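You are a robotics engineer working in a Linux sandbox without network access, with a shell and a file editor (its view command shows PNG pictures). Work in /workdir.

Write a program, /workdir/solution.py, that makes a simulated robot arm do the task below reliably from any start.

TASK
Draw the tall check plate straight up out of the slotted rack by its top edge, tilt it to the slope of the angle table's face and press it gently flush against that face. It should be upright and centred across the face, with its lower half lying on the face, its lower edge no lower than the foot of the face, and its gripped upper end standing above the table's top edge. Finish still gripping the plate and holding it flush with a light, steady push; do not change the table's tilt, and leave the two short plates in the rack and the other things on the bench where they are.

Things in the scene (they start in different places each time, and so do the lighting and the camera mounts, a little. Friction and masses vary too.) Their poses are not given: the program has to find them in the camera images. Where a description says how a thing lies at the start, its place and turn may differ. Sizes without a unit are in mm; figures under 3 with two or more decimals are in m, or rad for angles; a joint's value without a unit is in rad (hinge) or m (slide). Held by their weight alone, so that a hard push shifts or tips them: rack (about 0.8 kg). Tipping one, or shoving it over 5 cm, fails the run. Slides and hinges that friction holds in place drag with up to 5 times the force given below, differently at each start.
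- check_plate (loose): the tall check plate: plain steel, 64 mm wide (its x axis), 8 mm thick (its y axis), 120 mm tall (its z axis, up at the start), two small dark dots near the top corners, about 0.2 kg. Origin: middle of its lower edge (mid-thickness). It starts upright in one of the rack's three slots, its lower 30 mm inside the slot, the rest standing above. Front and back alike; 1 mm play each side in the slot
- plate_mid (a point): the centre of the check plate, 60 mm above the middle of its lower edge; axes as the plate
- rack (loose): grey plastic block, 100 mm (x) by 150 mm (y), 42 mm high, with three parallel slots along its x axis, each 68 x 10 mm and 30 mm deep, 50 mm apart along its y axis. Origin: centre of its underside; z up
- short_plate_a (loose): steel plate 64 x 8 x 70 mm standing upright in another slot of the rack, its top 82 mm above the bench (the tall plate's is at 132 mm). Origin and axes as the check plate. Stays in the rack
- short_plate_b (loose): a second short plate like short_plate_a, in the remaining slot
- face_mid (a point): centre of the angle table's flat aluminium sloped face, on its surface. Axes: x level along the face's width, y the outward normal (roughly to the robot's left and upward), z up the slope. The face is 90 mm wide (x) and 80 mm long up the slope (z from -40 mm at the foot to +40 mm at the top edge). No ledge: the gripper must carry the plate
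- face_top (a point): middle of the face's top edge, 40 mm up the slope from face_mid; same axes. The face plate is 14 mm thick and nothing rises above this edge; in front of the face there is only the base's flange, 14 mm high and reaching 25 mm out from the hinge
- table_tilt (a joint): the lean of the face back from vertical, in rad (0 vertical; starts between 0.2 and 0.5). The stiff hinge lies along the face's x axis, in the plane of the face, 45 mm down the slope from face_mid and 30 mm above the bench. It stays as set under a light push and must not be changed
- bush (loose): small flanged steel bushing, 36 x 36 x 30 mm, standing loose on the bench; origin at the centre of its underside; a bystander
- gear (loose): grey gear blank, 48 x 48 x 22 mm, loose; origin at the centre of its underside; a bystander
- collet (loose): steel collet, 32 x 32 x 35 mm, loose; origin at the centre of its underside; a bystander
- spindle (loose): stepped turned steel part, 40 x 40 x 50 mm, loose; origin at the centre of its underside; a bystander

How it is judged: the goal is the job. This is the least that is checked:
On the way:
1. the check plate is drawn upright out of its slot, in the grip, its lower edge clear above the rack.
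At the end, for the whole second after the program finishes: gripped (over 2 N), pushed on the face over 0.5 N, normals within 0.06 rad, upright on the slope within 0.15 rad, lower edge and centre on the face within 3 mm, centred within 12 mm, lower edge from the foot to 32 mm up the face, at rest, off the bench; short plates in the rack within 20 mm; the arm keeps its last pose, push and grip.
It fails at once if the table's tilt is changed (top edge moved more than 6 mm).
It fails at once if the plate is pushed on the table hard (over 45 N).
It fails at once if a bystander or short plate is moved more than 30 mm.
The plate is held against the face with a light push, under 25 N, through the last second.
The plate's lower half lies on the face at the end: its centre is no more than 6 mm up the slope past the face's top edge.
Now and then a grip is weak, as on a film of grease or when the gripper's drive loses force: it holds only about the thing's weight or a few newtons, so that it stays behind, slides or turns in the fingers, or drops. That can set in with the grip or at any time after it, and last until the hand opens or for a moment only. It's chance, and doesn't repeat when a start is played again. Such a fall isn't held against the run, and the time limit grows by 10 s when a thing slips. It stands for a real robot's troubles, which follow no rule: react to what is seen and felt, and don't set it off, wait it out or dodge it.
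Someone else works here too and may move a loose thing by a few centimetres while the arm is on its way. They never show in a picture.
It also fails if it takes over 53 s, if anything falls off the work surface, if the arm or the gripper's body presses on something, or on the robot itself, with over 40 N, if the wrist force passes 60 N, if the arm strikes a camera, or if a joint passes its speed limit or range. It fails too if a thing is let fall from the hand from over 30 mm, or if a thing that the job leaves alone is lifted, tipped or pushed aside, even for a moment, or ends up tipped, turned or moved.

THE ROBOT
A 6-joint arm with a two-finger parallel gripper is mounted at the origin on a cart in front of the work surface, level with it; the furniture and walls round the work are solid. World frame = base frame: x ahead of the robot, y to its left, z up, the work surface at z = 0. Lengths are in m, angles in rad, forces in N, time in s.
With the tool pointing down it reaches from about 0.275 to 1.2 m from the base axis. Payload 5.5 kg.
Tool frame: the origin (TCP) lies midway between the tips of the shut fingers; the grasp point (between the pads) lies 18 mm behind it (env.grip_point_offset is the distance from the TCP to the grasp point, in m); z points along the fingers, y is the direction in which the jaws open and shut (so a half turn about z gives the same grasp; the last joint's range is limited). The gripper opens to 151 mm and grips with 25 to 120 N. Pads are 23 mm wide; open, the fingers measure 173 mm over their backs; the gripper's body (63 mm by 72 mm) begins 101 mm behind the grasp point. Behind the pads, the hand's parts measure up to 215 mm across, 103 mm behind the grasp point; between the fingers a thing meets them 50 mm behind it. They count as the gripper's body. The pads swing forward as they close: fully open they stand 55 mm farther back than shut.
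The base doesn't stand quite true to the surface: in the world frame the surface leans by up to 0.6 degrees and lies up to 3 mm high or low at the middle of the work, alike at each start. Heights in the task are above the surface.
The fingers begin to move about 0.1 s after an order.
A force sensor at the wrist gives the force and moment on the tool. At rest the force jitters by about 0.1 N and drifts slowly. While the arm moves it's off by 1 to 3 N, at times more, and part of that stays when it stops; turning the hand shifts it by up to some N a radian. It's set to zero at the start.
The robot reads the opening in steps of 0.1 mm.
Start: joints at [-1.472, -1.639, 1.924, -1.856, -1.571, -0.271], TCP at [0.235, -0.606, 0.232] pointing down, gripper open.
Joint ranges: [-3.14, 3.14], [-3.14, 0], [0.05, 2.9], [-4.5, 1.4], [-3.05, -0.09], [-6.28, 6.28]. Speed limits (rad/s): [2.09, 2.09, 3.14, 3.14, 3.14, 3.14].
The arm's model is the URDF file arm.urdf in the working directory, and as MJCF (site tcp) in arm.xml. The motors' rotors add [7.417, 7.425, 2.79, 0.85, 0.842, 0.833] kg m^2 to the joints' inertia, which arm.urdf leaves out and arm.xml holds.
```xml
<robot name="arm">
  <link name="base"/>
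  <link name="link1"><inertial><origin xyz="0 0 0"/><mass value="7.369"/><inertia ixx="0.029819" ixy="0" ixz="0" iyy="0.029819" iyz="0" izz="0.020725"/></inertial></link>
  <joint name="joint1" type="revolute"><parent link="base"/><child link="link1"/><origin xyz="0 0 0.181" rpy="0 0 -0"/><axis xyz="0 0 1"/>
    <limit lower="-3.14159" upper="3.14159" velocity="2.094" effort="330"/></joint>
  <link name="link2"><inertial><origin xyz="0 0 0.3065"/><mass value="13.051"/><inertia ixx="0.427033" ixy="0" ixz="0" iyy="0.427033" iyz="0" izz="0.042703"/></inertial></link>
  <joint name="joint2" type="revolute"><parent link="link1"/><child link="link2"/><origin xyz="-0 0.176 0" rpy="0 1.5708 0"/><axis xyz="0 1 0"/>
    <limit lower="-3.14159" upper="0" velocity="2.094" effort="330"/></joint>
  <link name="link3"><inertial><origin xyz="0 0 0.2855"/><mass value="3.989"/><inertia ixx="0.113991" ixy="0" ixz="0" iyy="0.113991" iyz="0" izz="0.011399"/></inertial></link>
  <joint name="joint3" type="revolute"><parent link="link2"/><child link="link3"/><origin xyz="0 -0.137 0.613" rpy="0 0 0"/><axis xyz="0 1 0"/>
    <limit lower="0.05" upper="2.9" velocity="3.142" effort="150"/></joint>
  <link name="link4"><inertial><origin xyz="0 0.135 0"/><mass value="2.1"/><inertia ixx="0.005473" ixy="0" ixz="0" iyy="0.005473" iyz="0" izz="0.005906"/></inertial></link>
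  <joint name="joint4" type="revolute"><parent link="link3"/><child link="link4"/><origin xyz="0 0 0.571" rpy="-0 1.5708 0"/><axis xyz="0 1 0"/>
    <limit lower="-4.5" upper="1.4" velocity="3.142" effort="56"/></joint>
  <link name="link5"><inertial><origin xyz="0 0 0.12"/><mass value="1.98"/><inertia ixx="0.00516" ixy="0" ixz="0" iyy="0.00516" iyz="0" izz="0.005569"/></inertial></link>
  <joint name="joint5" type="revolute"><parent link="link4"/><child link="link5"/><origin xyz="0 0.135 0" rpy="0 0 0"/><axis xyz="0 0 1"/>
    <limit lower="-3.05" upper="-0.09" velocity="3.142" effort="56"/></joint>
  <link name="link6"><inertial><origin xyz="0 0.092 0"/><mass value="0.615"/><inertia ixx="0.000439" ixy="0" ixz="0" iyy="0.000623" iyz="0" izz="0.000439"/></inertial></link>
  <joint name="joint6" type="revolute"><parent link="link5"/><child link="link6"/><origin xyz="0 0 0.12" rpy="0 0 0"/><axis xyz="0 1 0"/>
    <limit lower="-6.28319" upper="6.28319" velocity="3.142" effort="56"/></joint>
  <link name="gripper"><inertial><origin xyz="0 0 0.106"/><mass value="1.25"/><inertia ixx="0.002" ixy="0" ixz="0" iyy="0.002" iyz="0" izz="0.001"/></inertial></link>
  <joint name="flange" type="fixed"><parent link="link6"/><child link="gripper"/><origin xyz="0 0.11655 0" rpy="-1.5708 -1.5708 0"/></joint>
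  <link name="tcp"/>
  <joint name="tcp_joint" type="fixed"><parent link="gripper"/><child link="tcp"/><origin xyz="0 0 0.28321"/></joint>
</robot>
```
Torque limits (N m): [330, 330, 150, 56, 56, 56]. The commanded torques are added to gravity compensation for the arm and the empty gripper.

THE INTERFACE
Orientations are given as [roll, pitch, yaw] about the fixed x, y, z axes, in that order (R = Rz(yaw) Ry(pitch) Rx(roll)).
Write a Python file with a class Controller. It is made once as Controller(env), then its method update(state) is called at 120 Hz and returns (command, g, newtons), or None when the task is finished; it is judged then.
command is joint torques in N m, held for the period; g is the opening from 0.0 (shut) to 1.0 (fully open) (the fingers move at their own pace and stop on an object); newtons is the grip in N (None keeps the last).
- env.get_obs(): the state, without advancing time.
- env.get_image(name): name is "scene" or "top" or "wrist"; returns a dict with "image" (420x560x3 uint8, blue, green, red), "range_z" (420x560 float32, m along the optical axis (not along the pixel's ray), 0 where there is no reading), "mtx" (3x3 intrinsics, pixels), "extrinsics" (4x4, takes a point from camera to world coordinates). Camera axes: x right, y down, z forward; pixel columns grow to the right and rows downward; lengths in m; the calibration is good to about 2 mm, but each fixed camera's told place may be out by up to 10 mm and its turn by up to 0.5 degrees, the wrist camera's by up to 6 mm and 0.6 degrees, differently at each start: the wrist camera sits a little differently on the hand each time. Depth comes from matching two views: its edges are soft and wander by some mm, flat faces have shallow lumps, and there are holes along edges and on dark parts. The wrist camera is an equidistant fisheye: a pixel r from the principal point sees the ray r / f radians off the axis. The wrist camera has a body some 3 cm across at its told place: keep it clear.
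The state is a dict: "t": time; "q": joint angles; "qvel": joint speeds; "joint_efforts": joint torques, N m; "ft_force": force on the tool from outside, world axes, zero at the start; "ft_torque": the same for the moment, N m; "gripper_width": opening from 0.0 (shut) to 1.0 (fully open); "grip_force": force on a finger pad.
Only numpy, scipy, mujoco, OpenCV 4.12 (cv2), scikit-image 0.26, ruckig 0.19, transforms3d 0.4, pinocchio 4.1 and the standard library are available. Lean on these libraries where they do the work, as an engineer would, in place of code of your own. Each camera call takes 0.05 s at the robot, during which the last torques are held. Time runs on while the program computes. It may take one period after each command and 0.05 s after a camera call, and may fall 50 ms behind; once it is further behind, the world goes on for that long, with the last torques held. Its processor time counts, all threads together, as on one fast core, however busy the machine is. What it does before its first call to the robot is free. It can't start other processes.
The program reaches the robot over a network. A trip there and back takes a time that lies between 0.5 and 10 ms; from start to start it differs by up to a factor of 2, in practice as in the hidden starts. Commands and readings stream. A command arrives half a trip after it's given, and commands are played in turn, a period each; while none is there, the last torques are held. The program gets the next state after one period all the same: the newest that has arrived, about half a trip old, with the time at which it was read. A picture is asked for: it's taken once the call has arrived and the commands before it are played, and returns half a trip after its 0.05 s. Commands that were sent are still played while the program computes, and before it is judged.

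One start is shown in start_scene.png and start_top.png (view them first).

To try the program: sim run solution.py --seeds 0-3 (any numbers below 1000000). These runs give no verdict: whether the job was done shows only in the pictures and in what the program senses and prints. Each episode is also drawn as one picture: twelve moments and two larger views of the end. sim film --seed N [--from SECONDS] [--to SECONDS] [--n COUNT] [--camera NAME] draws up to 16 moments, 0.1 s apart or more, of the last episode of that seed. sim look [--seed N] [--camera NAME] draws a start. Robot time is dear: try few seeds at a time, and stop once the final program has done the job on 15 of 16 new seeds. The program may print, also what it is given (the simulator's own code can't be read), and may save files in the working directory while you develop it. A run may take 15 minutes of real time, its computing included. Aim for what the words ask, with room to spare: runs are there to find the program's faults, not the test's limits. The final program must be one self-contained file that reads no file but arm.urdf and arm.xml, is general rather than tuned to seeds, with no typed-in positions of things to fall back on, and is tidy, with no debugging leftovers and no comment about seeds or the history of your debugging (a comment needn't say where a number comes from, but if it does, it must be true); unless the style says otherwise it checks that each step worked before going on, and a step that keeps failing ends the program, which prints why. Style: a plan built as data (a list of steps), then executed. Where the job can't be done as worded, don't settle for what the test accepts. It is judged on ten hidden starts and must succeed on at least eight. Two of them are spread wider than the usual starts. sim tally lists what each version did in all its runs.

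```bash
cd /workdir; ls -la; cat arm.xml; sim --help; nproc
```

View /workdir/start_scene.png

View /workdir/start_top.png

```text
total 720
drwxr-xr-x  3 agent agent   4096 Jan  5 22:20 .
drwxr-xr-x 23 root  root    4096 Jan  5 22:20 ..
-rw-r--r--  1 agent agent   2863 Jan  1  1970 arm.urdf
-rw-r--r--  1 agent agent   1917 Jan  1  1970 arm.xml
drwxr-xr-x  2 agent agent   4096 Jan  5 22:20 pics
-rw-r--r--  1 agent agent 405362 Jan  1  1970 start_scene.png
-rw-r--r--  1 agent agent 310186 Jan  1  1970 start_top.png
<mujoco model="arm">
  <compiler angle="radian" eulerseq="XYZ"/>
  <worldbody>
    <body name="link1" pos="0 0 0.181" euler="0 0 -0">
      <joint name="joint1" axis="0 0 1" range="-3.14159 3.14159" armature="7.42"/>
      <inertial pos="0 0 0" mass="7.369" fullinertia="0.029819 0.029819 0.020725 0 0 0"/>
      <body name="link2" pos="-0 0.176 0" euler="0 1.5708 0">
        <joint name="joint2" axis="0 1 0" range="-3.14159 0" armature="7.43"/>
        <inertial pos="0 0 0.3065" mass="13.051" fullinertia="0.427033 0.427033 0.042703 0 0 0"/>
        <body name="link3" pos="0 -0.137 0.613" euler="0 0 0">
          <joint name="joint3" axis="0 1 0" range="0.05 2.9" armature="2.79"/>
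          <inertial pos="0 0 0.2855" mass="3.989" fullinertia="0.113991 0.113991 0.011399 0 0 0"/>
          <body name="link4" pos="0 0 0.571" euler="-0 1.5708 0">
            <joint name="joint4" axis="0 1 0" range="-4.5 1.4" armature="0.85"/>
            <inertial pos="0 0.135 0" mass="2.1" fullinertia="0.005473 0.005473 0.005906 0 0 0"/>
            <body name="link5" pos="0 0.135 0" euler="0 0 0">
              <joint name="joint5" axis="0 0 1" range="-3.05 -0.09" armature="0.842"/>
              <inertial pos="0 0 0.12" mass="1.98" fullinertia="0.00516 0.00516 0.005569 0 0 0"/>
              <body name="link6" pos="0 0 0.12" euler="0 0 0">
                <joint name="joint6" axis="0 1 0" range="-6.28319 6.28319" armature="0.833"/>
                <inertial pos="0 0.092 0" mass="0.615" fullinertia="0.000439 0.000623 0.000439 0 0 0"/>
                <body name="gripper" pos="0 0.11655 0" euler="-1.5708 -1.5708 0">
                  <inertial pos="0 0 0.106" mass="1.25" diaginertia="0.002 0.002 0.001"/>
                  <site name="tcp" pos="0 0 0.28321"/>
                </body>
              </body>
            </body>
          </body>
        </body>
      </body>
    </body>
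  </worldbody>
</mujoco>usage: sim [-h] {run,look,film,tally} ...

positional arguments:
  {run,look,film,tally}

options:
  -h, --help            show this help message and exit
4
```

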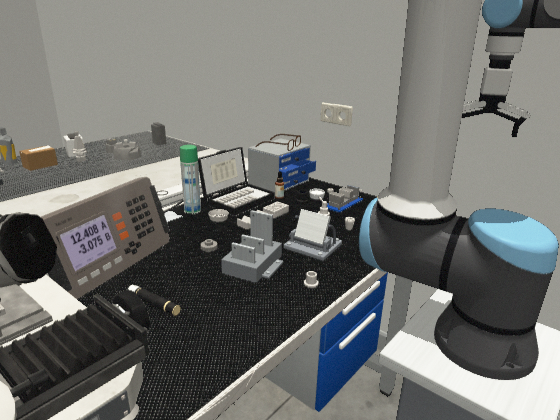

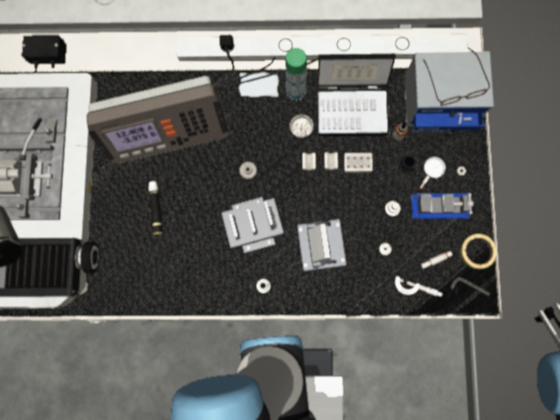

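```bash
cd /workdir; sim run --help; sim look --help; sim film --help; ls pics; mkdir -p dev; cat > dev/cap.py <<'E'
import numpy as np, pickle, time, os
class Controller:
    def __init__(s, env):
        s.env=env; s.n=0
    def update(s, st):
        if s.n==0:
            d={k:s.env.get_image(k) for k in ('scene','top','wrist')}
            d['st']=st
            fn='/workdir/dev/cap_%d.pkl'%(time.time()*1000)
            pickle.dump(d,open(fn,'wb')); print(fn, st, s.env.grip_point_offset)
            for k in ('scene','top','wrist'): print(k,d[k]['mtx'],d[k]['extrinsics'].round(4))
        s.n+=1
        if s.n>3: return None
        return np.zeros(6),1.0,None
E
sim run dev/cap.py --seeds 0-3; ls dev pics
```

```text
usage: sim run [-h] [--seeds SEEDS] [--film] program

positional arguments:
  program

options:
  -h, --help     show this help message and exit
  --seeds SEEDS
  --film
usage: sim look [-h] [--seed SEED] [--camera CAMERA]

options:
  -h, --help       show this help message and exit
  --seed SEED
  --camera CAMERA
usage: sim film [-h] [--seed SEED] [--from START] [--to STOP] [--n N]
                [--camera CAMERA]

options:
  -h, --help       show this help message and exit
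  --seed SEED
  --from START
  --to STOP
  --n N
  --camera CAMERA
seed 0: ran (1.47 s)
  peaks (forces smoothed over 0.04 s; joint_speed as a share of its limit): {'wrist_N': 0.51, 'joint_speed': 0.0}
  printed:
    /workdir/dev/cap_1799187733505.pkl {'t': 0.0, 'q': array([-1.47201149, -1.63834492,  1.92518215, -1.8559848 , -1.57080057,
           -0.2710333 ]), 'qvel': array([ 5.43541946e-04, -3.13516727e-04, -1.09827548e-03, -4.54025559e-04,
           -9.03955927e-04, -3.70456930e-05]), 'joint_efforts': array([-1.40361126e-01, -3.98002767e+01, -4.73040452e+01, -4.55114834e+00,
            9.71473513e-03,  1.62095367e-03]), 'ft_force': array([0., 0., 0.]), 'ft_torque': array([-3.99536270e-05, -5.62160296e-04,  3.40056609e-04]), 'grip_force': 0.0, 'gripper_width': 0.9996684350132626} 0.018
    scene [[427.84267101   0.         277.47846037]
     [  0.         427.84267101 213.67410599]
     [  0.           0.           1.        ]] [[-0.7843 -0.2392  0.5724 -0.1143]
     [-0.6199  0.341  -0.7067  0.7945]
     [-0.0262 -0.9091 -0.4158  0.5732]
     [ 0.      0.      0.      1.    ]]
    top [[549.6573061    0.         285.5308683 ]
     [  0.         549.6573061  212.00447889]
     [  0.           0.           1.        ]] [[-2.000e-04 -9.876e-01  1.573e-01  3.635e-01]
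     [-1.000e+00  1.200e-03  6.100e-03 -1.010e-02]
     [-6.200e-03 -1.573e-01 -9.875e-01  1.546e+00]
     [ 0.000e+00  0.000e+00  0.000e+00  1.000e+00]]
    wrist [[325.1922621    0.         285.28330571]
     [  0.         325.1922621  208.60516442]
     [  0.           0.           1.        ]] [[-0.9326 -0.3377 -0.1273  0.2792]
     [-0.3609  0.8715  0.3319 -0.6915]
     [-0.0012  0.3555 -0.9347  0.4543]
     [ 0.      0.      0.      1.    ]]
seed 1: ran (1.47 s)
  peaks (forces smoothed over 0.04 s; joint_speed as a share of its limit): {'wrist_N': 0.51, 'joint_speed': 0.0}
  printed:
    /workdir/dev/cap_1799187733410.pkl {'t': 0.0, 'q': array([-1.47199604, -1.63833076,  1.9251606 , -1.85600019, -1.57079621,
           -0.27099242]), 'qvel': array([-2.03449285e-04,  2.13059993e-04, -9.38955129e-04, -4.94089084e-05,
            1.17468750e-03,  9.05485696e-04]), 'joint_efforts': array([-1.39478234e-01, -3.98056155e+01, -4.73020301e+01, -4.55054371e+00,
            1.42137550e-02,  3.78379700e-03]), 'ft_force': array([0., 0., 0.]), 'ft_torque': array([0.00651576, 0.00434359, 0.00245521]), 'grip_force': 0.0, 'gripper_width': 0.9996684350132626} 0.018
    scene [[427.84267101   0.         277.47846037]
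     [  0.         427.84267101 213.67410599]
     [  0.           0.           1.        ]] [[-0.7596 -0.2653  0.5939 -0.0964]
     [-0.6504  0.3215 -0.6882  0.814 ]
     [-0.0083 -0.909  -0.4168  0.5721]
     [ 0.      0.      0.      1.    ]]
    top [[549.6573061    0.         285.5308683 ]
     [  0.         549.6573061  212.00447889]
     [  0.           0.           1.        ]] [[-0.019  -0.9905  0.1359  0.3583]
     [-0.9998  0.0199  0.0049 -0.0192]
     [-0.0076 -0.1358 -0.9907  1.5383]
     [ 0.      0.      0.      1.    ]]
    wrist [[325.1922621    0.         285.28330571]
     [  0.         325.1922621  208.60516442]
     [  0.           0.           1.        ]] [[-0.9326 -0.3377 -0.1273  0.2792]
     [-0.3609  0.8715  0.3319 -0.6915]
     [-0.0012  0.3555 -0.9347  0.4543]
     [ 0.      0.      0.      1.    ]]
seed 2: ran (1.47 s)
  peaks (forces smoothed over 0.04 s; joint_speed as a share of its limit): {'wrist_N': 0.51, 'joint_speed': 0.0}
  printed:
    /workdir/dev/cap_1799187733572.pkl {'t': 0.0, 'q': array([-1.47197523, -1.63833023,  1.92517054, -1.85598624, -1.57081302,
           -0.27098002]), 'qvel': array([-0.00033816, -0.00046137,  0.0006704 ,  0.00038529,  0.00065128,
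           -0.00083133]), 'joint_efforts': array([-1.40346500e-01, -3.98092043e+01, -4.73042043e+01, -4.55122951e+00,
            1.00841650e-02, -2.94034537e-03]), 'ft_force': array([0., 0., 0.]), 'ft_torque': array([-0.00010002,  0.0009466 ,  0.00071382]), 'grip_force': 0.0, 'gripper_width': 0.9996684350132626} 0.018
    scene [[427.84267101   0.         277.47846037]
     [  0.         427.84267101 213.67410599]
     [  0.           0.           1.        ]] [[-0.7663 -0.2699  0.583  -0.1202]
     [-0.6425  0.3246 -0.6942  0.7974]
     [-0.0019 -0.9065 -0.4221  0.5778]
     [ 0.      0.      0.      1.    ]]
    top [[549.6573061    0.         285.5308683 ]
     [  0.         549.6573061  212.00447889]
     [  0.           0.           1.        ]] [[-0.0298 -0.9874  0.1557  0.3482]
     [-0.9994  0.0319  0.0114 -0.029 ]
     [-0.0162 -0.1553 -0.9877  1.5716]
     [ 0.      0.      0.      1.    ]]
    wrist [[325.1922621    0.         285.28330571]
     [  0.         325.1922621  208.60516442]
     [  0.           0.           1.        ]] [[-0.9326 -0.3377 -0.1273  0.2792]
     [-0.3609  0.8715  0.3319 -0.6915]
     [-0.0012  0.3555 -0.9347  0.4543]
     [ 0.      0.      0.      1.    ]]
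seed 3: ran (1.47 s)
  peaks (forces smoothed over 0.04 s; joint_speed as a share of its limit): {'wrist_N': 0.51, 'joint_speed': 0.0}
  printed:
    /workdir/dev/cap_1799187733523.pkl {'t': 0.0, 'q': array([-1.47199022, -1.63833301,  1.9251551 , -1.855988  , -1.5707754 ,
           -0.27100056]), 'qvel': array([-0.00051605,  0.00056236,  0.00010169,  0.00060032, -0.00021665,
           -0.00057766]), 'joint_efforts': array([-1.43754102e-01, -3.98152339e+01, -4.73051215e+01, -4.54666183e+00,
            1.20054019e-02, -5.91456167e-04]), 'ft_force': array([0., 0., 0.]), 'ft_torque': array([-0.00512949,  0.00080342,  0.00391034]), 'grip_force': 0.0, 'gripper_width': 0.9996684350132626} 0.018
    scene [[427.84267101   0.         277.47846037]
     [  0.         427.84267101 213.67410599]
     [  0.           0.           1.        ]] [[-0.7562 -0.2826  0.5902 -0.1094]
     [-0.6541  0.2994 -0.6947  0.8099]
     [ 0.0196 -0.9113 -0.4112  0.5825]
     [ 0.      0.      0.      1.    ]]
    top [[549.6573061    0.         285.5308683 ]
     [  0.         549.6573061  212.00447889]
     [  0.           0.           1.        ]] [[-0.0122 -0.9898  0.1421  0.363 ]
     [-0.9999  0.0135  0.0077 -0.0291]
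     [-0.0095 -0.142  -0.9898  1.5656]
     [ 0.      0.      0.      1.    ]]
    wrist [[325.1922621    0.         285.28330571]
     [  0.         325.1922621  208.60516442]
     [  0.           0.           1.        ]] [[-0.9326 -0.3377 -0.1273  0.2792]
     [-0.3609  0.8715  0.3319 -0.6915]
     [-0.0012  0.3555 -0.9347  0.4543]
     [ 0.      0.      0.      1.    ]]
seed 0 drawn, picture: /workdir/pics/film_4_0.png
seed 1 drawn, picture: /workdir/pics/film_4_1.png
seed 2 drawn, picture: /workdir/pics/film_4_2.png
seed 3 drawn, picture: /workdir/pics/film_4_3.png
4 run
dev:
cap.py
cap_1799187733410.pkl
cap_1799187733505.pkl
cap_1799187733523.pkl
cap_1799187733572.pkl

pics:
film_4_0.png
film_4_1.png
film_4_2.png
film_4_3.png
```

```bash
cd /workdir/dev; mv cap_1799187733505.pkl s0.pkl; mv cap_1799187733410.pkl s1.pkl; mv cap_1799187733572.pkl s2.pkl; mv cap_1799187733523.pkl s3.pkl
python -c "import matplotlib; print(matplotlib.__version__)"
cat > v.py <<'E'
import numpy as np,pickle,cv2
def cloud(d,fish=False):
    z=d['range_z'];K=d['mtx'];v,u=np.indices(z.shape)
    x=(u-K[0,2])/K[0,0];y=(v-K[1,2])/K[1,1]
    if fish:
        r=np.hypot(x,y)+1e-9;s=np.tan(r)/r;x=x*s;y=y*s
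    P=np.stack([x*z,y*z,z],-1);T=d['extrinsics']
    return P@T[:3,:3].T+T[:3,3], z>0
def hm(d,fish=False,lo=-.02,hi=.15):
    P,ok=cloud(d,fish)
    im=cv2.applyColorMap(np.uint8(np.clip((P[...,2]-lo)/(hi-lo),0,1)*255),cv2.COLORMAP_TURBO);im[~ok]=0
    return im
if __name__=='__main__':
  rows=[]
  for i in range(4):
    d=pickle.load(open(f's{i}.pkl','rb'))
    c=lambda a:cv2.resize(a[140:320,180:420],None,fx=2,fy=2,interpolation=0)
    c2=lambda a:cv2.resize(a[150:330,160:400],None,fx=2,fy=2,interpolation=0)
    rows.append(np.hstack([c(d['top']['image']),c(hm(d['top'])),c2(d['scene']['image']),c2(hm(d['scene']))]))
  cv2.imwrite('a.png',np.vstack(rows))
  cv2.imwrite('b.png',np.hstack([d['wrist']['image'],hm(d['wrist'],True,0,.45)]))
E
python v.py
```

View /workdir/dev/a.png

View /workdir/dev/b.png

View /workdir/pics/film_4_0.png

```text
Traceback (most recent call last):
  File "<string>", line 1, in <module>
    import matplotlib; print(matplotlib.__version__)
    ^^^^^^^^^^^^^^^^^
ModuleNotFoundError: No module named 'matplotlib'
```

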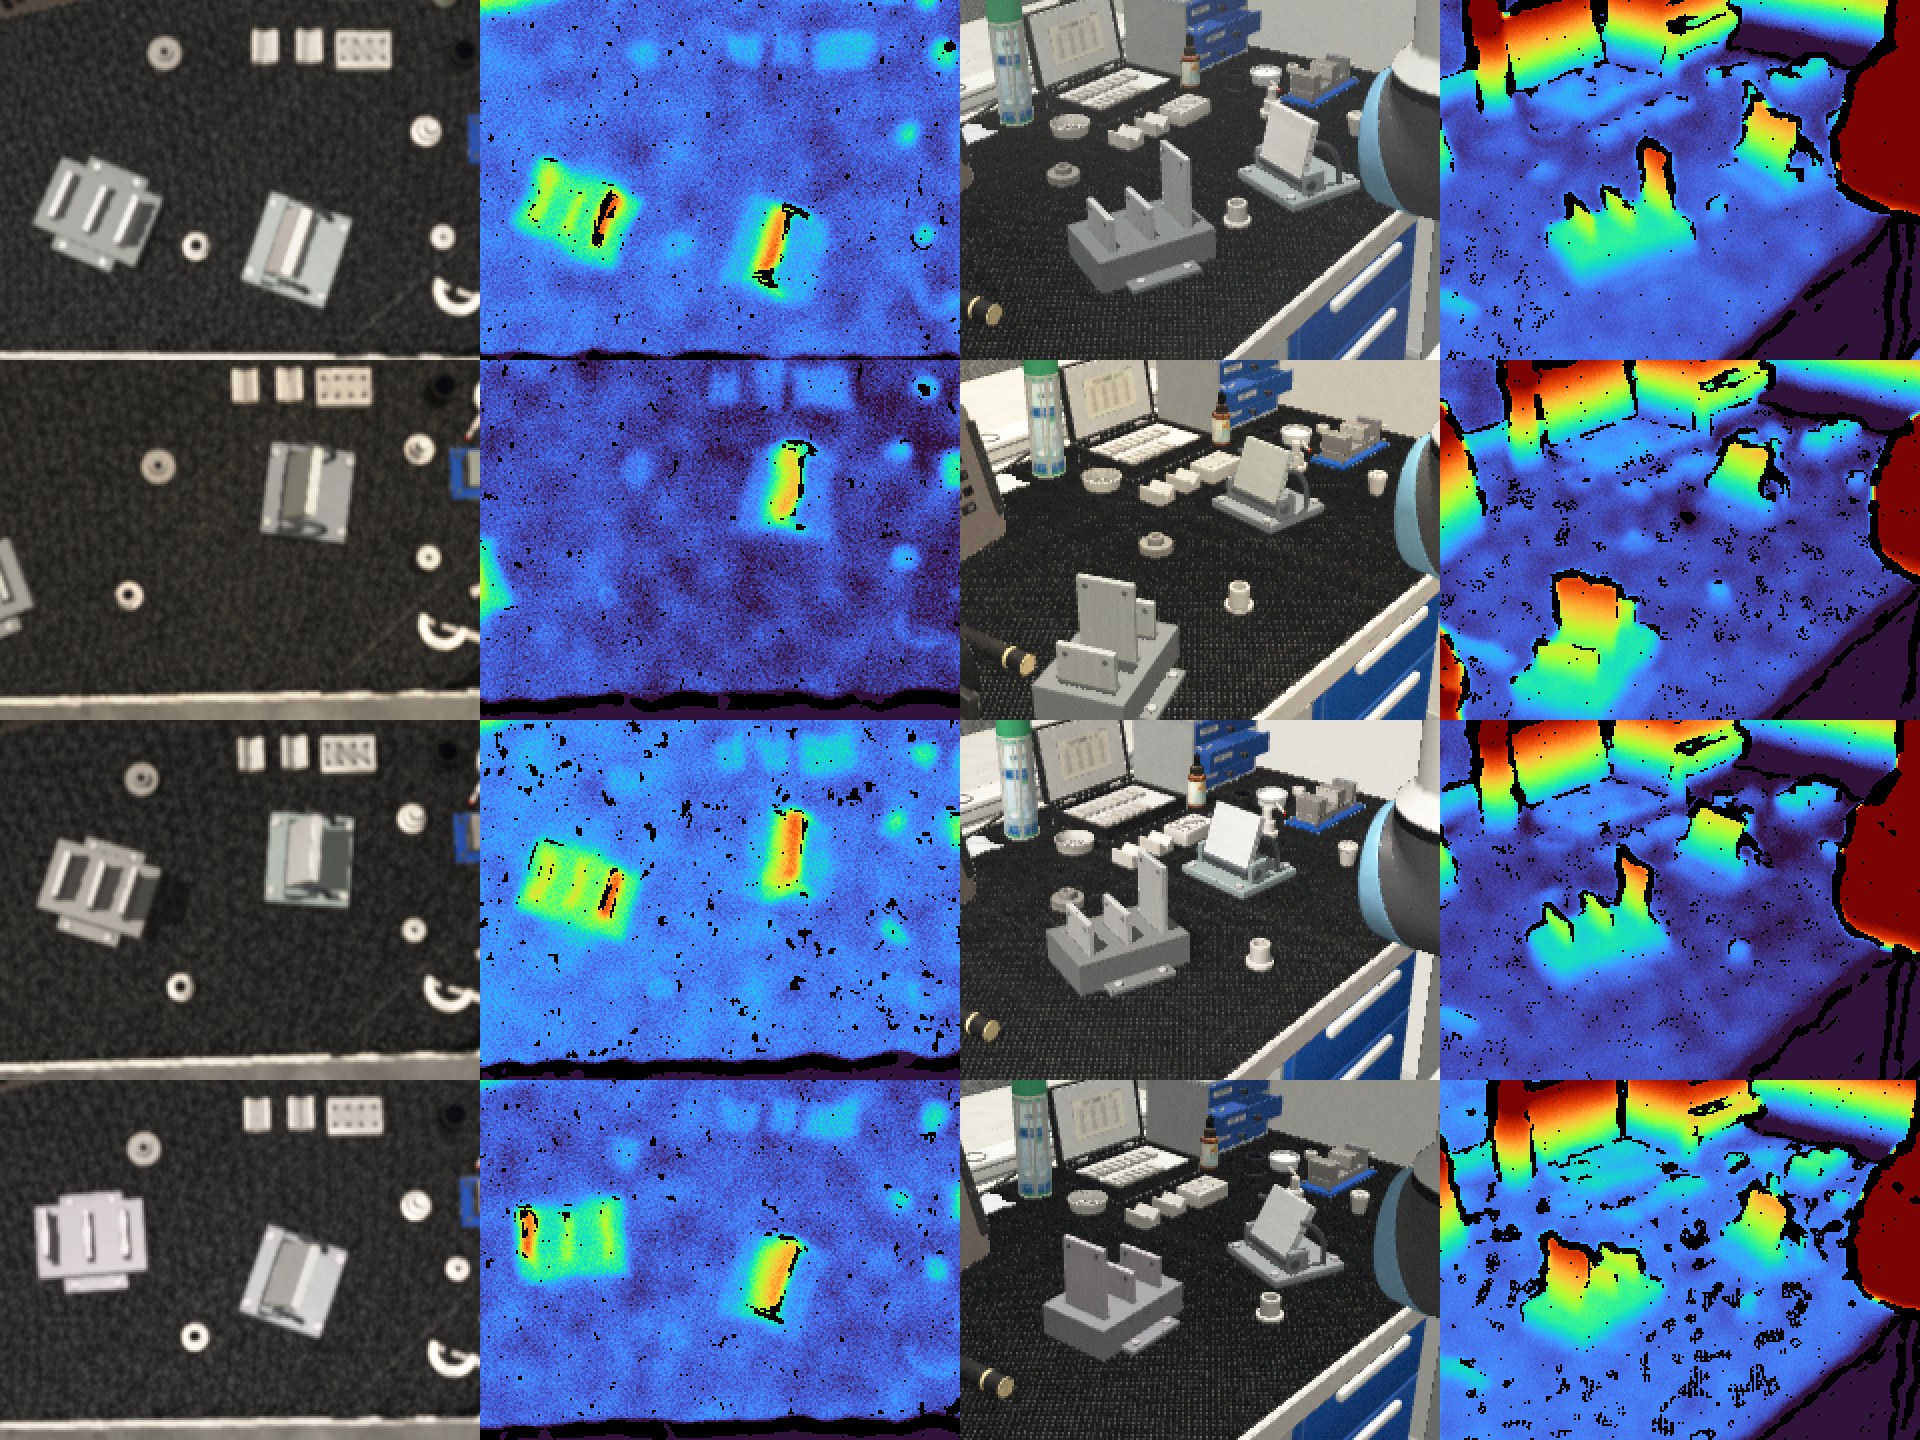

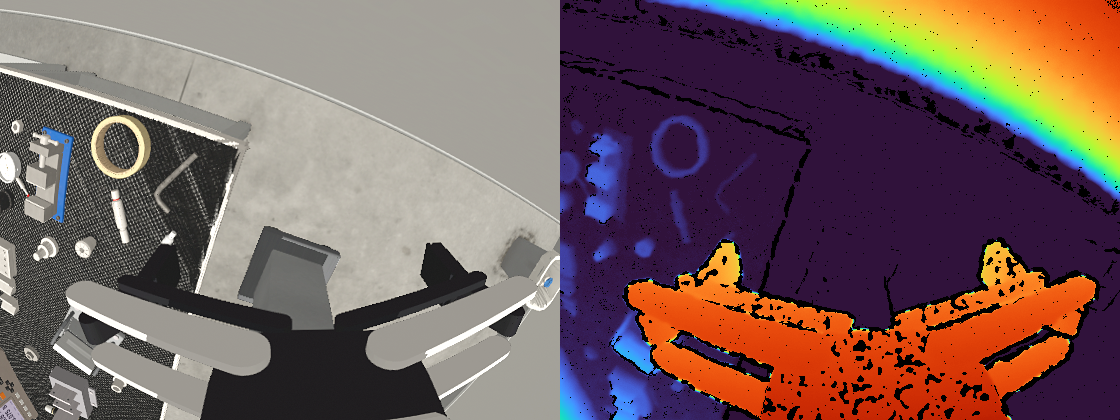

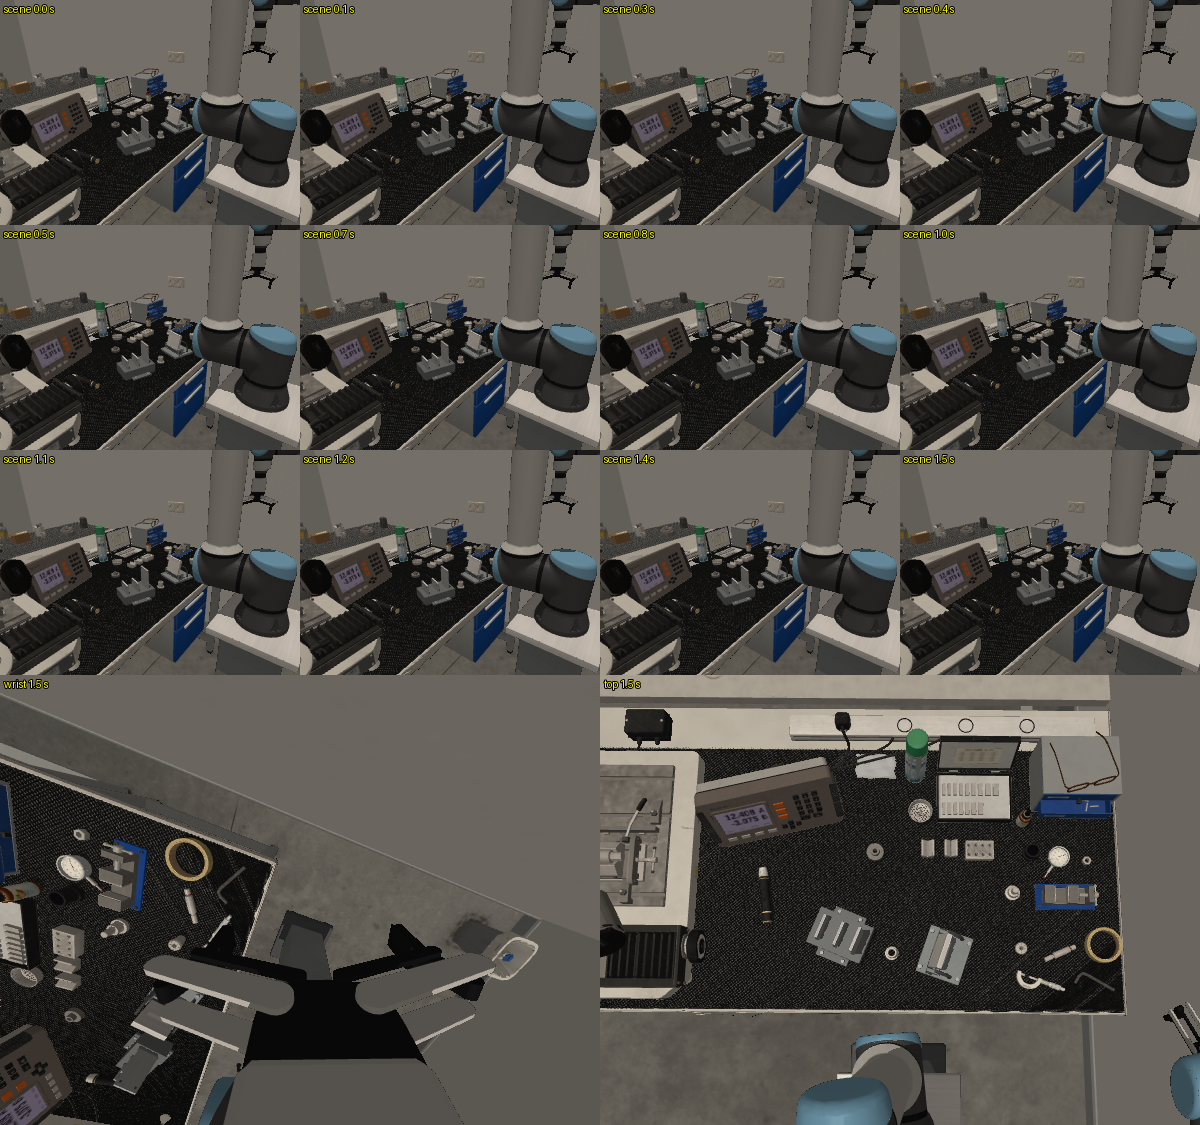

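```bash
cd /workdir/dev; cat > c.py <<'E'
from v import *
import time
from scipy import ndimage as ni
CELL=.004; X0,X1,Y0,Y1=.25,1.05,-.65,.65
def hmap(d):
    P,ok=cloud(d);P=P[ok]
    P=P[(P[:,0]>X0)&(P[:,0]<X1)&(P[:,1]>Y0)&(P[:,1]<Y1)]
    S=P[np.abs(P[:,2])<.035][::7]; A=np.c_[S[:,:2],np.ones(len(S))]; m=np.abs(S[:,2]-np.median(S[:,2]))<.015
    for i in range(4):
        c=np.linalg.lstsq(A[m],S[m,2],rcond=None)[0]; m=np.abs(A@c-S[:,2])<.008
    print(c)
    h=P[:,2]-P[:,:2]@c[:2]-c[2]
    H=np.full((200,325),-9.);i=((P[:,0]-X0)/CELL).astype(int);j=((P[:,1]-Y0)/CELL).astype(int)
    np.maximum.at(H,(i,j),h)
    return H
rows=[]
for i in range(4):
    d=pickle.load(open(f's{i}.pkl','rb'));r=[]
    for k in('top','scene'):
        H=hmap(d[k]);im=cv2.applyColorMap(np.uint8(np.clip((H+.02)/.17,0,1)*255),cv2.COLORMAP_TURBO);im[H<-5]=0
        r.append(cv2.resize(im,None,fx=2,fy=2,interpolation=0))
    rows.append(np.hstack(r))
cv2.imwrite('a.png',np.vstack(rows))
import pinocchio as pin
m=pin.buildModelFromUrdf('../arm.urdf');dd=m.createData();pin.framesForwardKinematics(m,dd,d['st']['q']);T=dd.oMf[m.getFrameId('tcp')].homogeneous
print(T.round(4));print((np.linalg.inv(T)@d['wrist']['extrinsics']).round(4))
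E
python c.py
```

View /workdir/dev/a.png

```text
[-0.00334305  0.00848512  0.00397083]
[-4.91859322e-03  1.04911241e-02  7.13990076e-05]
[-0.00297917  0.01246891 -0.00556655]
[ 0.00414248  0.0107241  -0.0087369 ]
[0.00337667 0.01113495 0.00704831]
[ 0.00483773  0.01514751 -0.01242326]
[-0.00367311  0.00108422  0.00195818]
[0.00509782 0.00064607 0.00270726]
[[ 3.614e-01 -9.324e-01 -1.000e-04  2.349e-01]
 [-9.324e-01 -3.614e-01  1.600e-03 -6.054e-01]
 [-1.600e-03 -5.000e-04 -1.000e+00  2.311e-01]
 [ 0.000e+00  0.000e+00  0.000e+00  1.000e+00]]
[[-5.000e-04 -9.352e-01 -3.541e-01  9.600e-02]
 [ 1.000e+00 -2.000e-04 -8.000e-04 -1.030e-02]
 [ 7.000e-04 -3.541e-01  9.352e-01 -2.233e-01]
 [ 0.000e+00  0.000e+00  0.000e+00  1.000e+00]]
```

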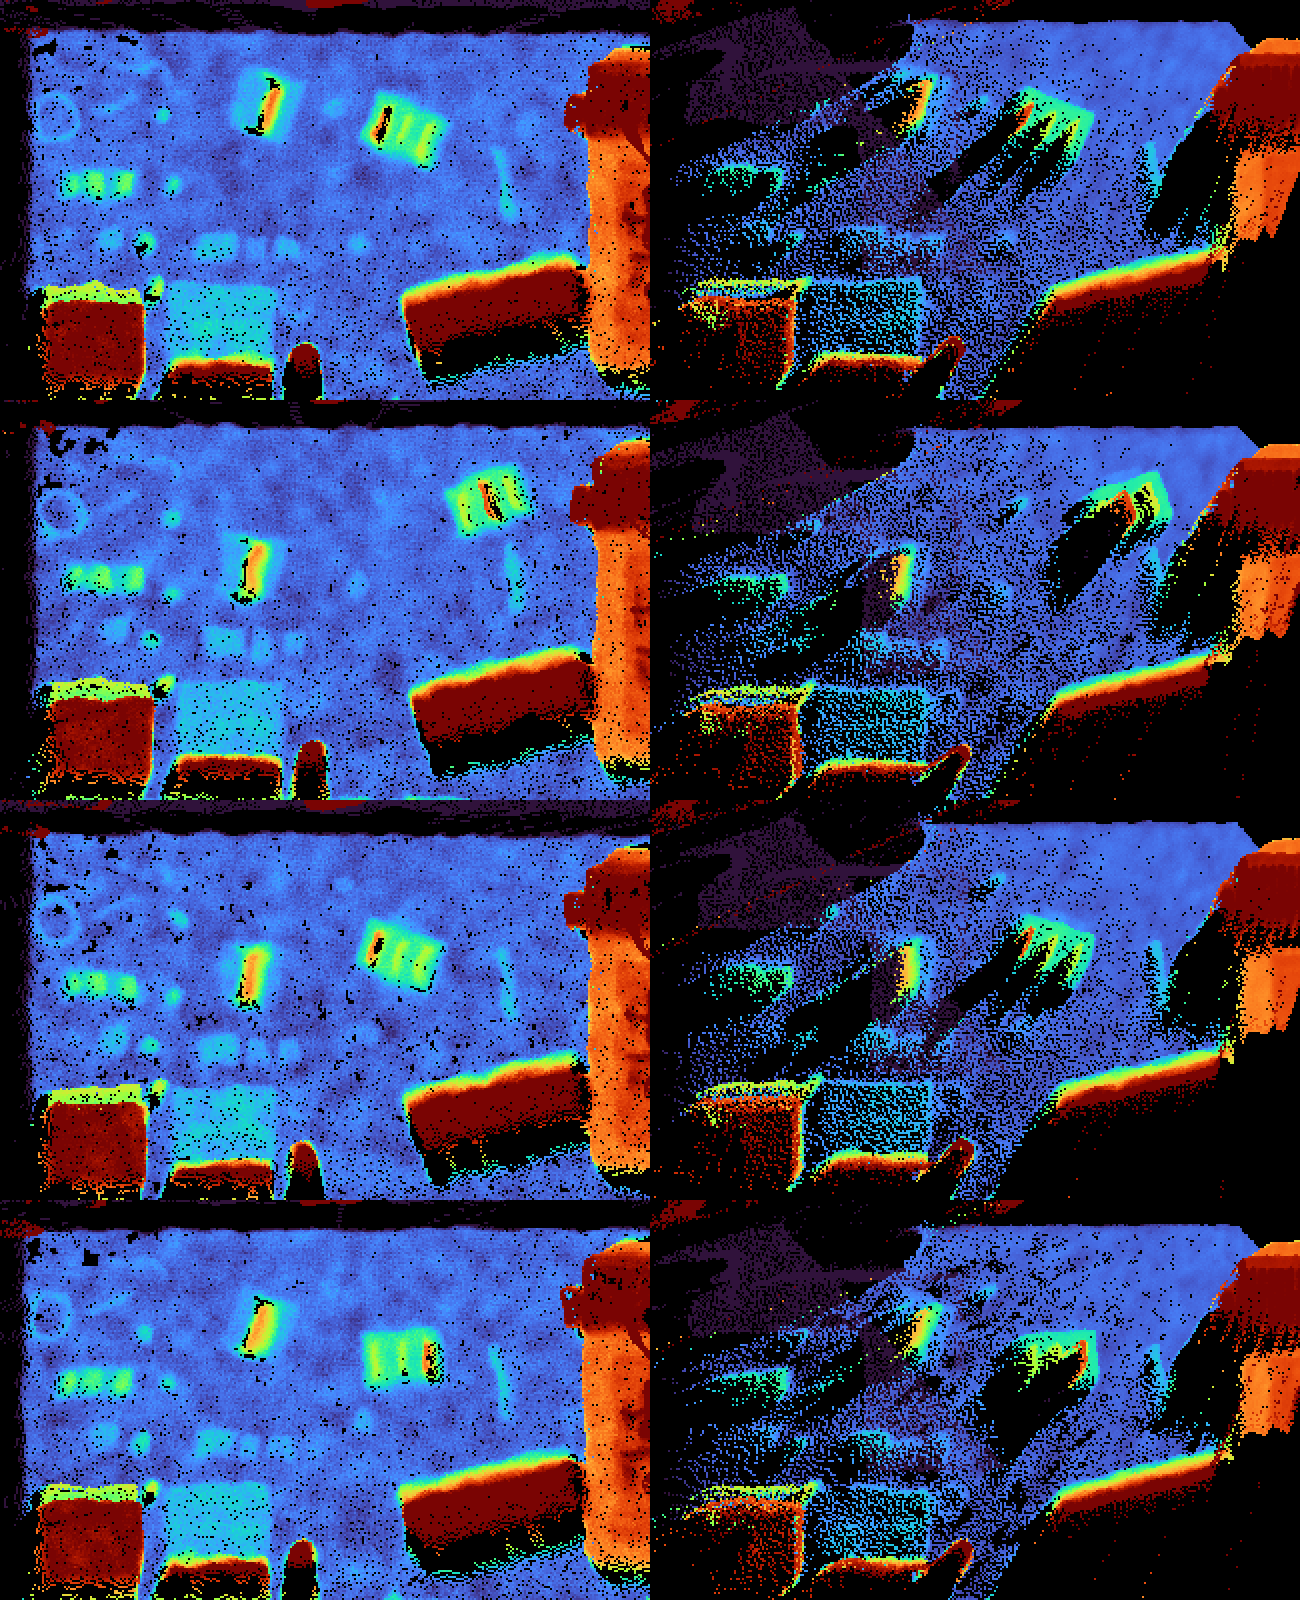

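```bash
cd /workdir/dev; cat > base.py <<'E'
import cv2, numpy as np, pinocchio as pin
from scipy import ndimage
from scipy.spatial.transform import Rotation
cv2.setNumThreads(1)
DT=1/120
def rot(axis,a): return Rotation.from_euler(axis,a).as_matrix()
def pose(R=np.eye(3),p=(0,0,0)):
    T=np.eye(4);T[:3,:3]=R;T[:3,3]=p;return T
def cloud(d,fish=False):
    z=d['range_z'];K=d['mtx'];v,u=np.indices(z.shape)
    x=(u-K[0,2])/K[0,0];y=(v-K[1,2])/K[1,1]
    if fish:
        r=np.hypot(x,y)+1e-9;s=np.tan(r)/r;x=x*s;y=y*s
    P=np.stack([x*z,y*z,z],-1);T=d['extrinsics']
    return (P@T[:3,:3].T+T[:3,3])[z>0]
CELL=.005; LO=np.array([.2,-.75]); SH=(180,300)
def hmap(P):
    ij=np.floor((P[:,:2]-LO)/CELL).astype(int);m=((ij>=0)&(ij<SH)).all(1);P=P[m];ij=ij[m]
    S=P[np.abs(P[:,2])<.035][::7]; A=np.c_[S[:,:2],np.ones(len(S))]; m=np.abs(S[:,2]-np.median(S[:,2]))<.015
    for i in range(4):
        c=np.linalg.lstsq(A[m],S[m,2],rcond=None)[0]; m=np.abs(A@c-S[:,2])<.008
    H=np.full(SH,-9.,np.float32);np.maximum.at(H,tuple(ij.T),(P[:,2]-P[:,:2]@c[:2]-c[2]).astype(np.float32))
    idx=ndimage.distance_transform_edt(H<-5,return_distances=False,return_indices=True)
    return np.maximum(H[tuple(idx)],0)
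def rack_t(x,y):
    h=.042*((abs(x)<.05)&(abs(y)<.075))+.04*((abs(x)<.032)&(abs(y)<.06)&(abs((y+.025)%.05-.025)<.006))
    return h,(abs(x)<.07)&(abs(y)<.095)
def table_t(x,y):
    h=.014*((abs(x)<.06)&(abs(y+.01)<.055))
    h=np.where((abs(x)<.045)&(y<.016)&(y>-.028),np.minimum(.072-y/np.tan(.35),.108),h)
    return h,(abs(x)<.075)&(abs(y+.01)<.07)
def match(H,f,yaws,cap):
    g=np.arange(-24,25)*CELL;X,Y=np.meshgrid(g,g,indexing='ij');out=[];Hc=np.minimum(H,cap)
    for a in yaws:
        h,m=f(np.cos(a)*X+np.sin(a)*Y,-np.sin(a)*X+np.cos(a)*Y)
        h=np.minimum(cv2.GaussianBlur(h.astype(np.float32),(0,0),1),cap)
        out.append(cv2.matchTemplate(Hc,h,cv2.TM_SQDIFF,mask=m.astype(np.float32))/m.sum())
    out=np.array(out);k,i,j=np.unravel_index(out.argmin(),out.shape)
    o2=out.min(0);o2[max(0,i-15):i+15,max(0,j-15):j+15]=1
    return LO+(np.array([i,j])+24.5)*CELL,yaws[k],np.sqrt(out.min()),np.sqrt(o2.min())
def coarse(d):
    H=hmap(cloud(d))
    return match(H,rack_t,np.arange(-1.5,1.6,.15),.065),match(H,table_t,np.arange(-1.2,1.21,.15),.16)
E
cat > t.py <<'E'
from base import *
import pickle,time
for i in range(4):
    d=pickle.load(open(f's{i}.pkl','rb'));t=time.time();print(coarse(d['top']),time.time()-t)
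E
python t.py
cat base.py > e1.py; cat >> e1.py <<'E'
import pickle,time
DOWN=rot('x',np.pi)
class Controller:
    def __init__(s,env):
        s.env=env;s.m=pin.buildModelFromUrdf('arm.urdf');s.m.armature=np.array([7.417,7.425,2.79,.85,.842,.833]);s.m.gravity.setZero();s.d=s.m.createData();s.f=s.m.getFrameId('tcp')
        s.gen=None;s.log=[];s.pics={};s.g=1.;s.I=np.zeros(6)
    def fk(s,q):
        pin.framesForwardKinematics(s.m,s.d,q);return s.d.oMf[s.f].homogeneous.copy()
    def ik(s,T,q):
        q=q.copy()
        for i in range(60):
            C=s.fk(q);e=np.r_[T[:3,3]-C[:3,3],pin.log3(T[:3,:3]@C[:3,:3].T)]
            if np.abs(e).max()<1e-7:break
            dq=np.linalg.solve(pin.computeFrameJacobian(s.m,s.d,q,s.f,pin.LOCAL_WORLD_ALIGNED),e);q+=dq*min(1,.3/np.abs(dq).max())
        return q
    def movej(s,T,dur=None):
        q0=s.qr.copy();q1=s.ik(T,q0);D=np.abs(q1-q0).max();dur=dur or max(1.875*D/1.3,np.sqrt(5.8*D/3),.5);n=int(dur/DT);dur=n*DT
        for i in range(1,n+1):
            u=i/n;s.qr=q0+(q1-q0)*(10*u**3-15*u**4+6*u**5);s.vr=(q1-q0)*30*u*u*(1-u)**2/dur;s.ar=(q1-q0)*(60*u-180*u*u+120*u**3)/dur**2;yield
    def wait(s,t):
        for i in range(int(t/DT)):yield
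    def snap(s,n,cams=('wrist',)):
        yield from s.wait(.4)
        for c in cams:
            d=s.env.get_image(c);d['st']=s.st;d['T']=s.fk(s.st['q']);s.pics[n+'_'+c]=d;yield
    def run(s):
        top=s.env.get_image('top');s.pics['top']=top
        (pr,ar,*_),(pt,at,*_)=coarse(top);s.pics['coarse']=(pr,ar,pt,at)
        yield from s.snap('start',('wrist','scene'))
        T=s.fk(s.qr);T[2,3]=.3;yield from s.movej(T)
        def view(p,z,yaw,tilt,dist,spin=0,dx=0): return pose(rot('z',yaw)@rot('x',tilt),[*p,z])@pose(DOWN@rot('z',spin),[0,0,dist])@pose(p=[dx,0,0])
        yield from s.movej(view(pt,.072,at,0,.2));yield from s.snap('t0')
        yield from s.movej(view(pt,.072,at,-.7,.17));yield from s.snap('t1')
        s.g=.3
        yield from s.movej(view(pt+rot('z',at)[:2,1]*.13,.072,at,-.2,.12));yield from s.snap('t2')
        yield from s.movej(view(pr,.132,ar,0,.1));yield from s.snap('r0')
        yield from s.movej(view(pr,.132,ar,-.45,.07));yield from s.snap('r1')
        yield from s.movej(view(pr,.132,ar,0,.06,1.57));yield from s.snap('r2')
        yield from s.movej(view(pr,.132,ar,0,.04));yield from s.snap('r3')
        s.g=0.053
        yield from s.movej(view(pr+[0,.02],.132,ar,0,.04),3);yield from s.snap('r4')
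        s.g=0
        yield from s.movej(view(pr,.132,ar,0,.04),2);yield from s.snap('r5',('wrist','scene'))
        fn='/workdir/dev/e1_%d.pkl'%(time.time()*1000%1e6);print(fn)
        pickle.dump((s.pics,s.log),open(fn,'wb'))
    def update(s,st):
        s.st=st
        if s.gen is None: s.qr=st['q'].copy();s.vr=np.zeros(6);s.ar=np.zeros(6);s.gen=s.run()
        try: next(s.gen)
        except StopIteration: return None
        e=s.qr-st['q'];s.I+=e*DT
        a=s.ar+400*e+32*(s.vr-st['qvel'])+1500*s.I
        tau=pin.rnea(s.m,s.d,st['q'],s.vr,a).copy()
        s.log.append(dict(st,qr=s.qr,vr=s.vr,ar=s.ar,tau=tau))
        return tau,s.g,40
E
cd ..; sim run dev/e1.py --seeds 0-1
```

```text
((array([0.5125, 0.1575]), np.float64(-0.4500000000000006), np.float64(0.010913327629217743), np.float64(0.015885112443596583)), (array([ 0.4725, -0.0975]), np.float64(-0.3000000000000005), np.float64(0.014124017083852206), np.float64(0.020929073460616763))) 0.2046830654144287
((array([0.4525, 0.3275]), np.float64(0.29999999999999893), np.float64(0.012055592370231698), np.float64(0.015178493688117795)), (array([ 0.5925, -0.1325]), np.float64(-0.3000000000000005), np.float64(0.01643640499812212), np.float64(0.020122978551493188))) 0.20609664916992188
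((array([0.5575, 0.1475]), np.float64(-0.3000000000000007), np.float64(0.011018962913895522), np.float64(0.01556812820561692)), (array([ 0.6025, -0.1325]), np.float64(-0.15000000000000058), np.float64(0.015670912378575857), np.float64(0.020874151762204328))) 0.2017970085144043
((array([0.5625, 0.1525]), np.float64(0.14999999999999902), np.float64(0.011782125874113333), np.float64(0.01536302508606136)), (array([ 0.5075, -0.1175]), np.float64(-0.3000000000000005), np.float64(0.01484886203305265), np.float64(0.02093540346538661))) 0.20288991928100586
seed 0: ran (20.82 s, 0.33 s of it while the program computed)
  peaks (forces smoothed over 0.04 s; joint_speed as a share of its limit): {'wrist_N': 3.88, 'joint_speed': 0.61}
  printed:
    /workdir/dev/e1_916240.pkl
seed 1: ran (21.09 s, 0.31 s of it while the program computed)
  peaks (forces smoothed over 0.04 s; joint_speed as a share of its limit): {'wrist_N': 4.39, 'joint_speed': 0.62}
  printed:
    /workdir/dev/e1_916150.pkl
seed 0 drawn, picture: /workdir/pics/film_6_0.png
seed 1 drawn, picture: /workdir/pics/film_6_1.png
2 run
```

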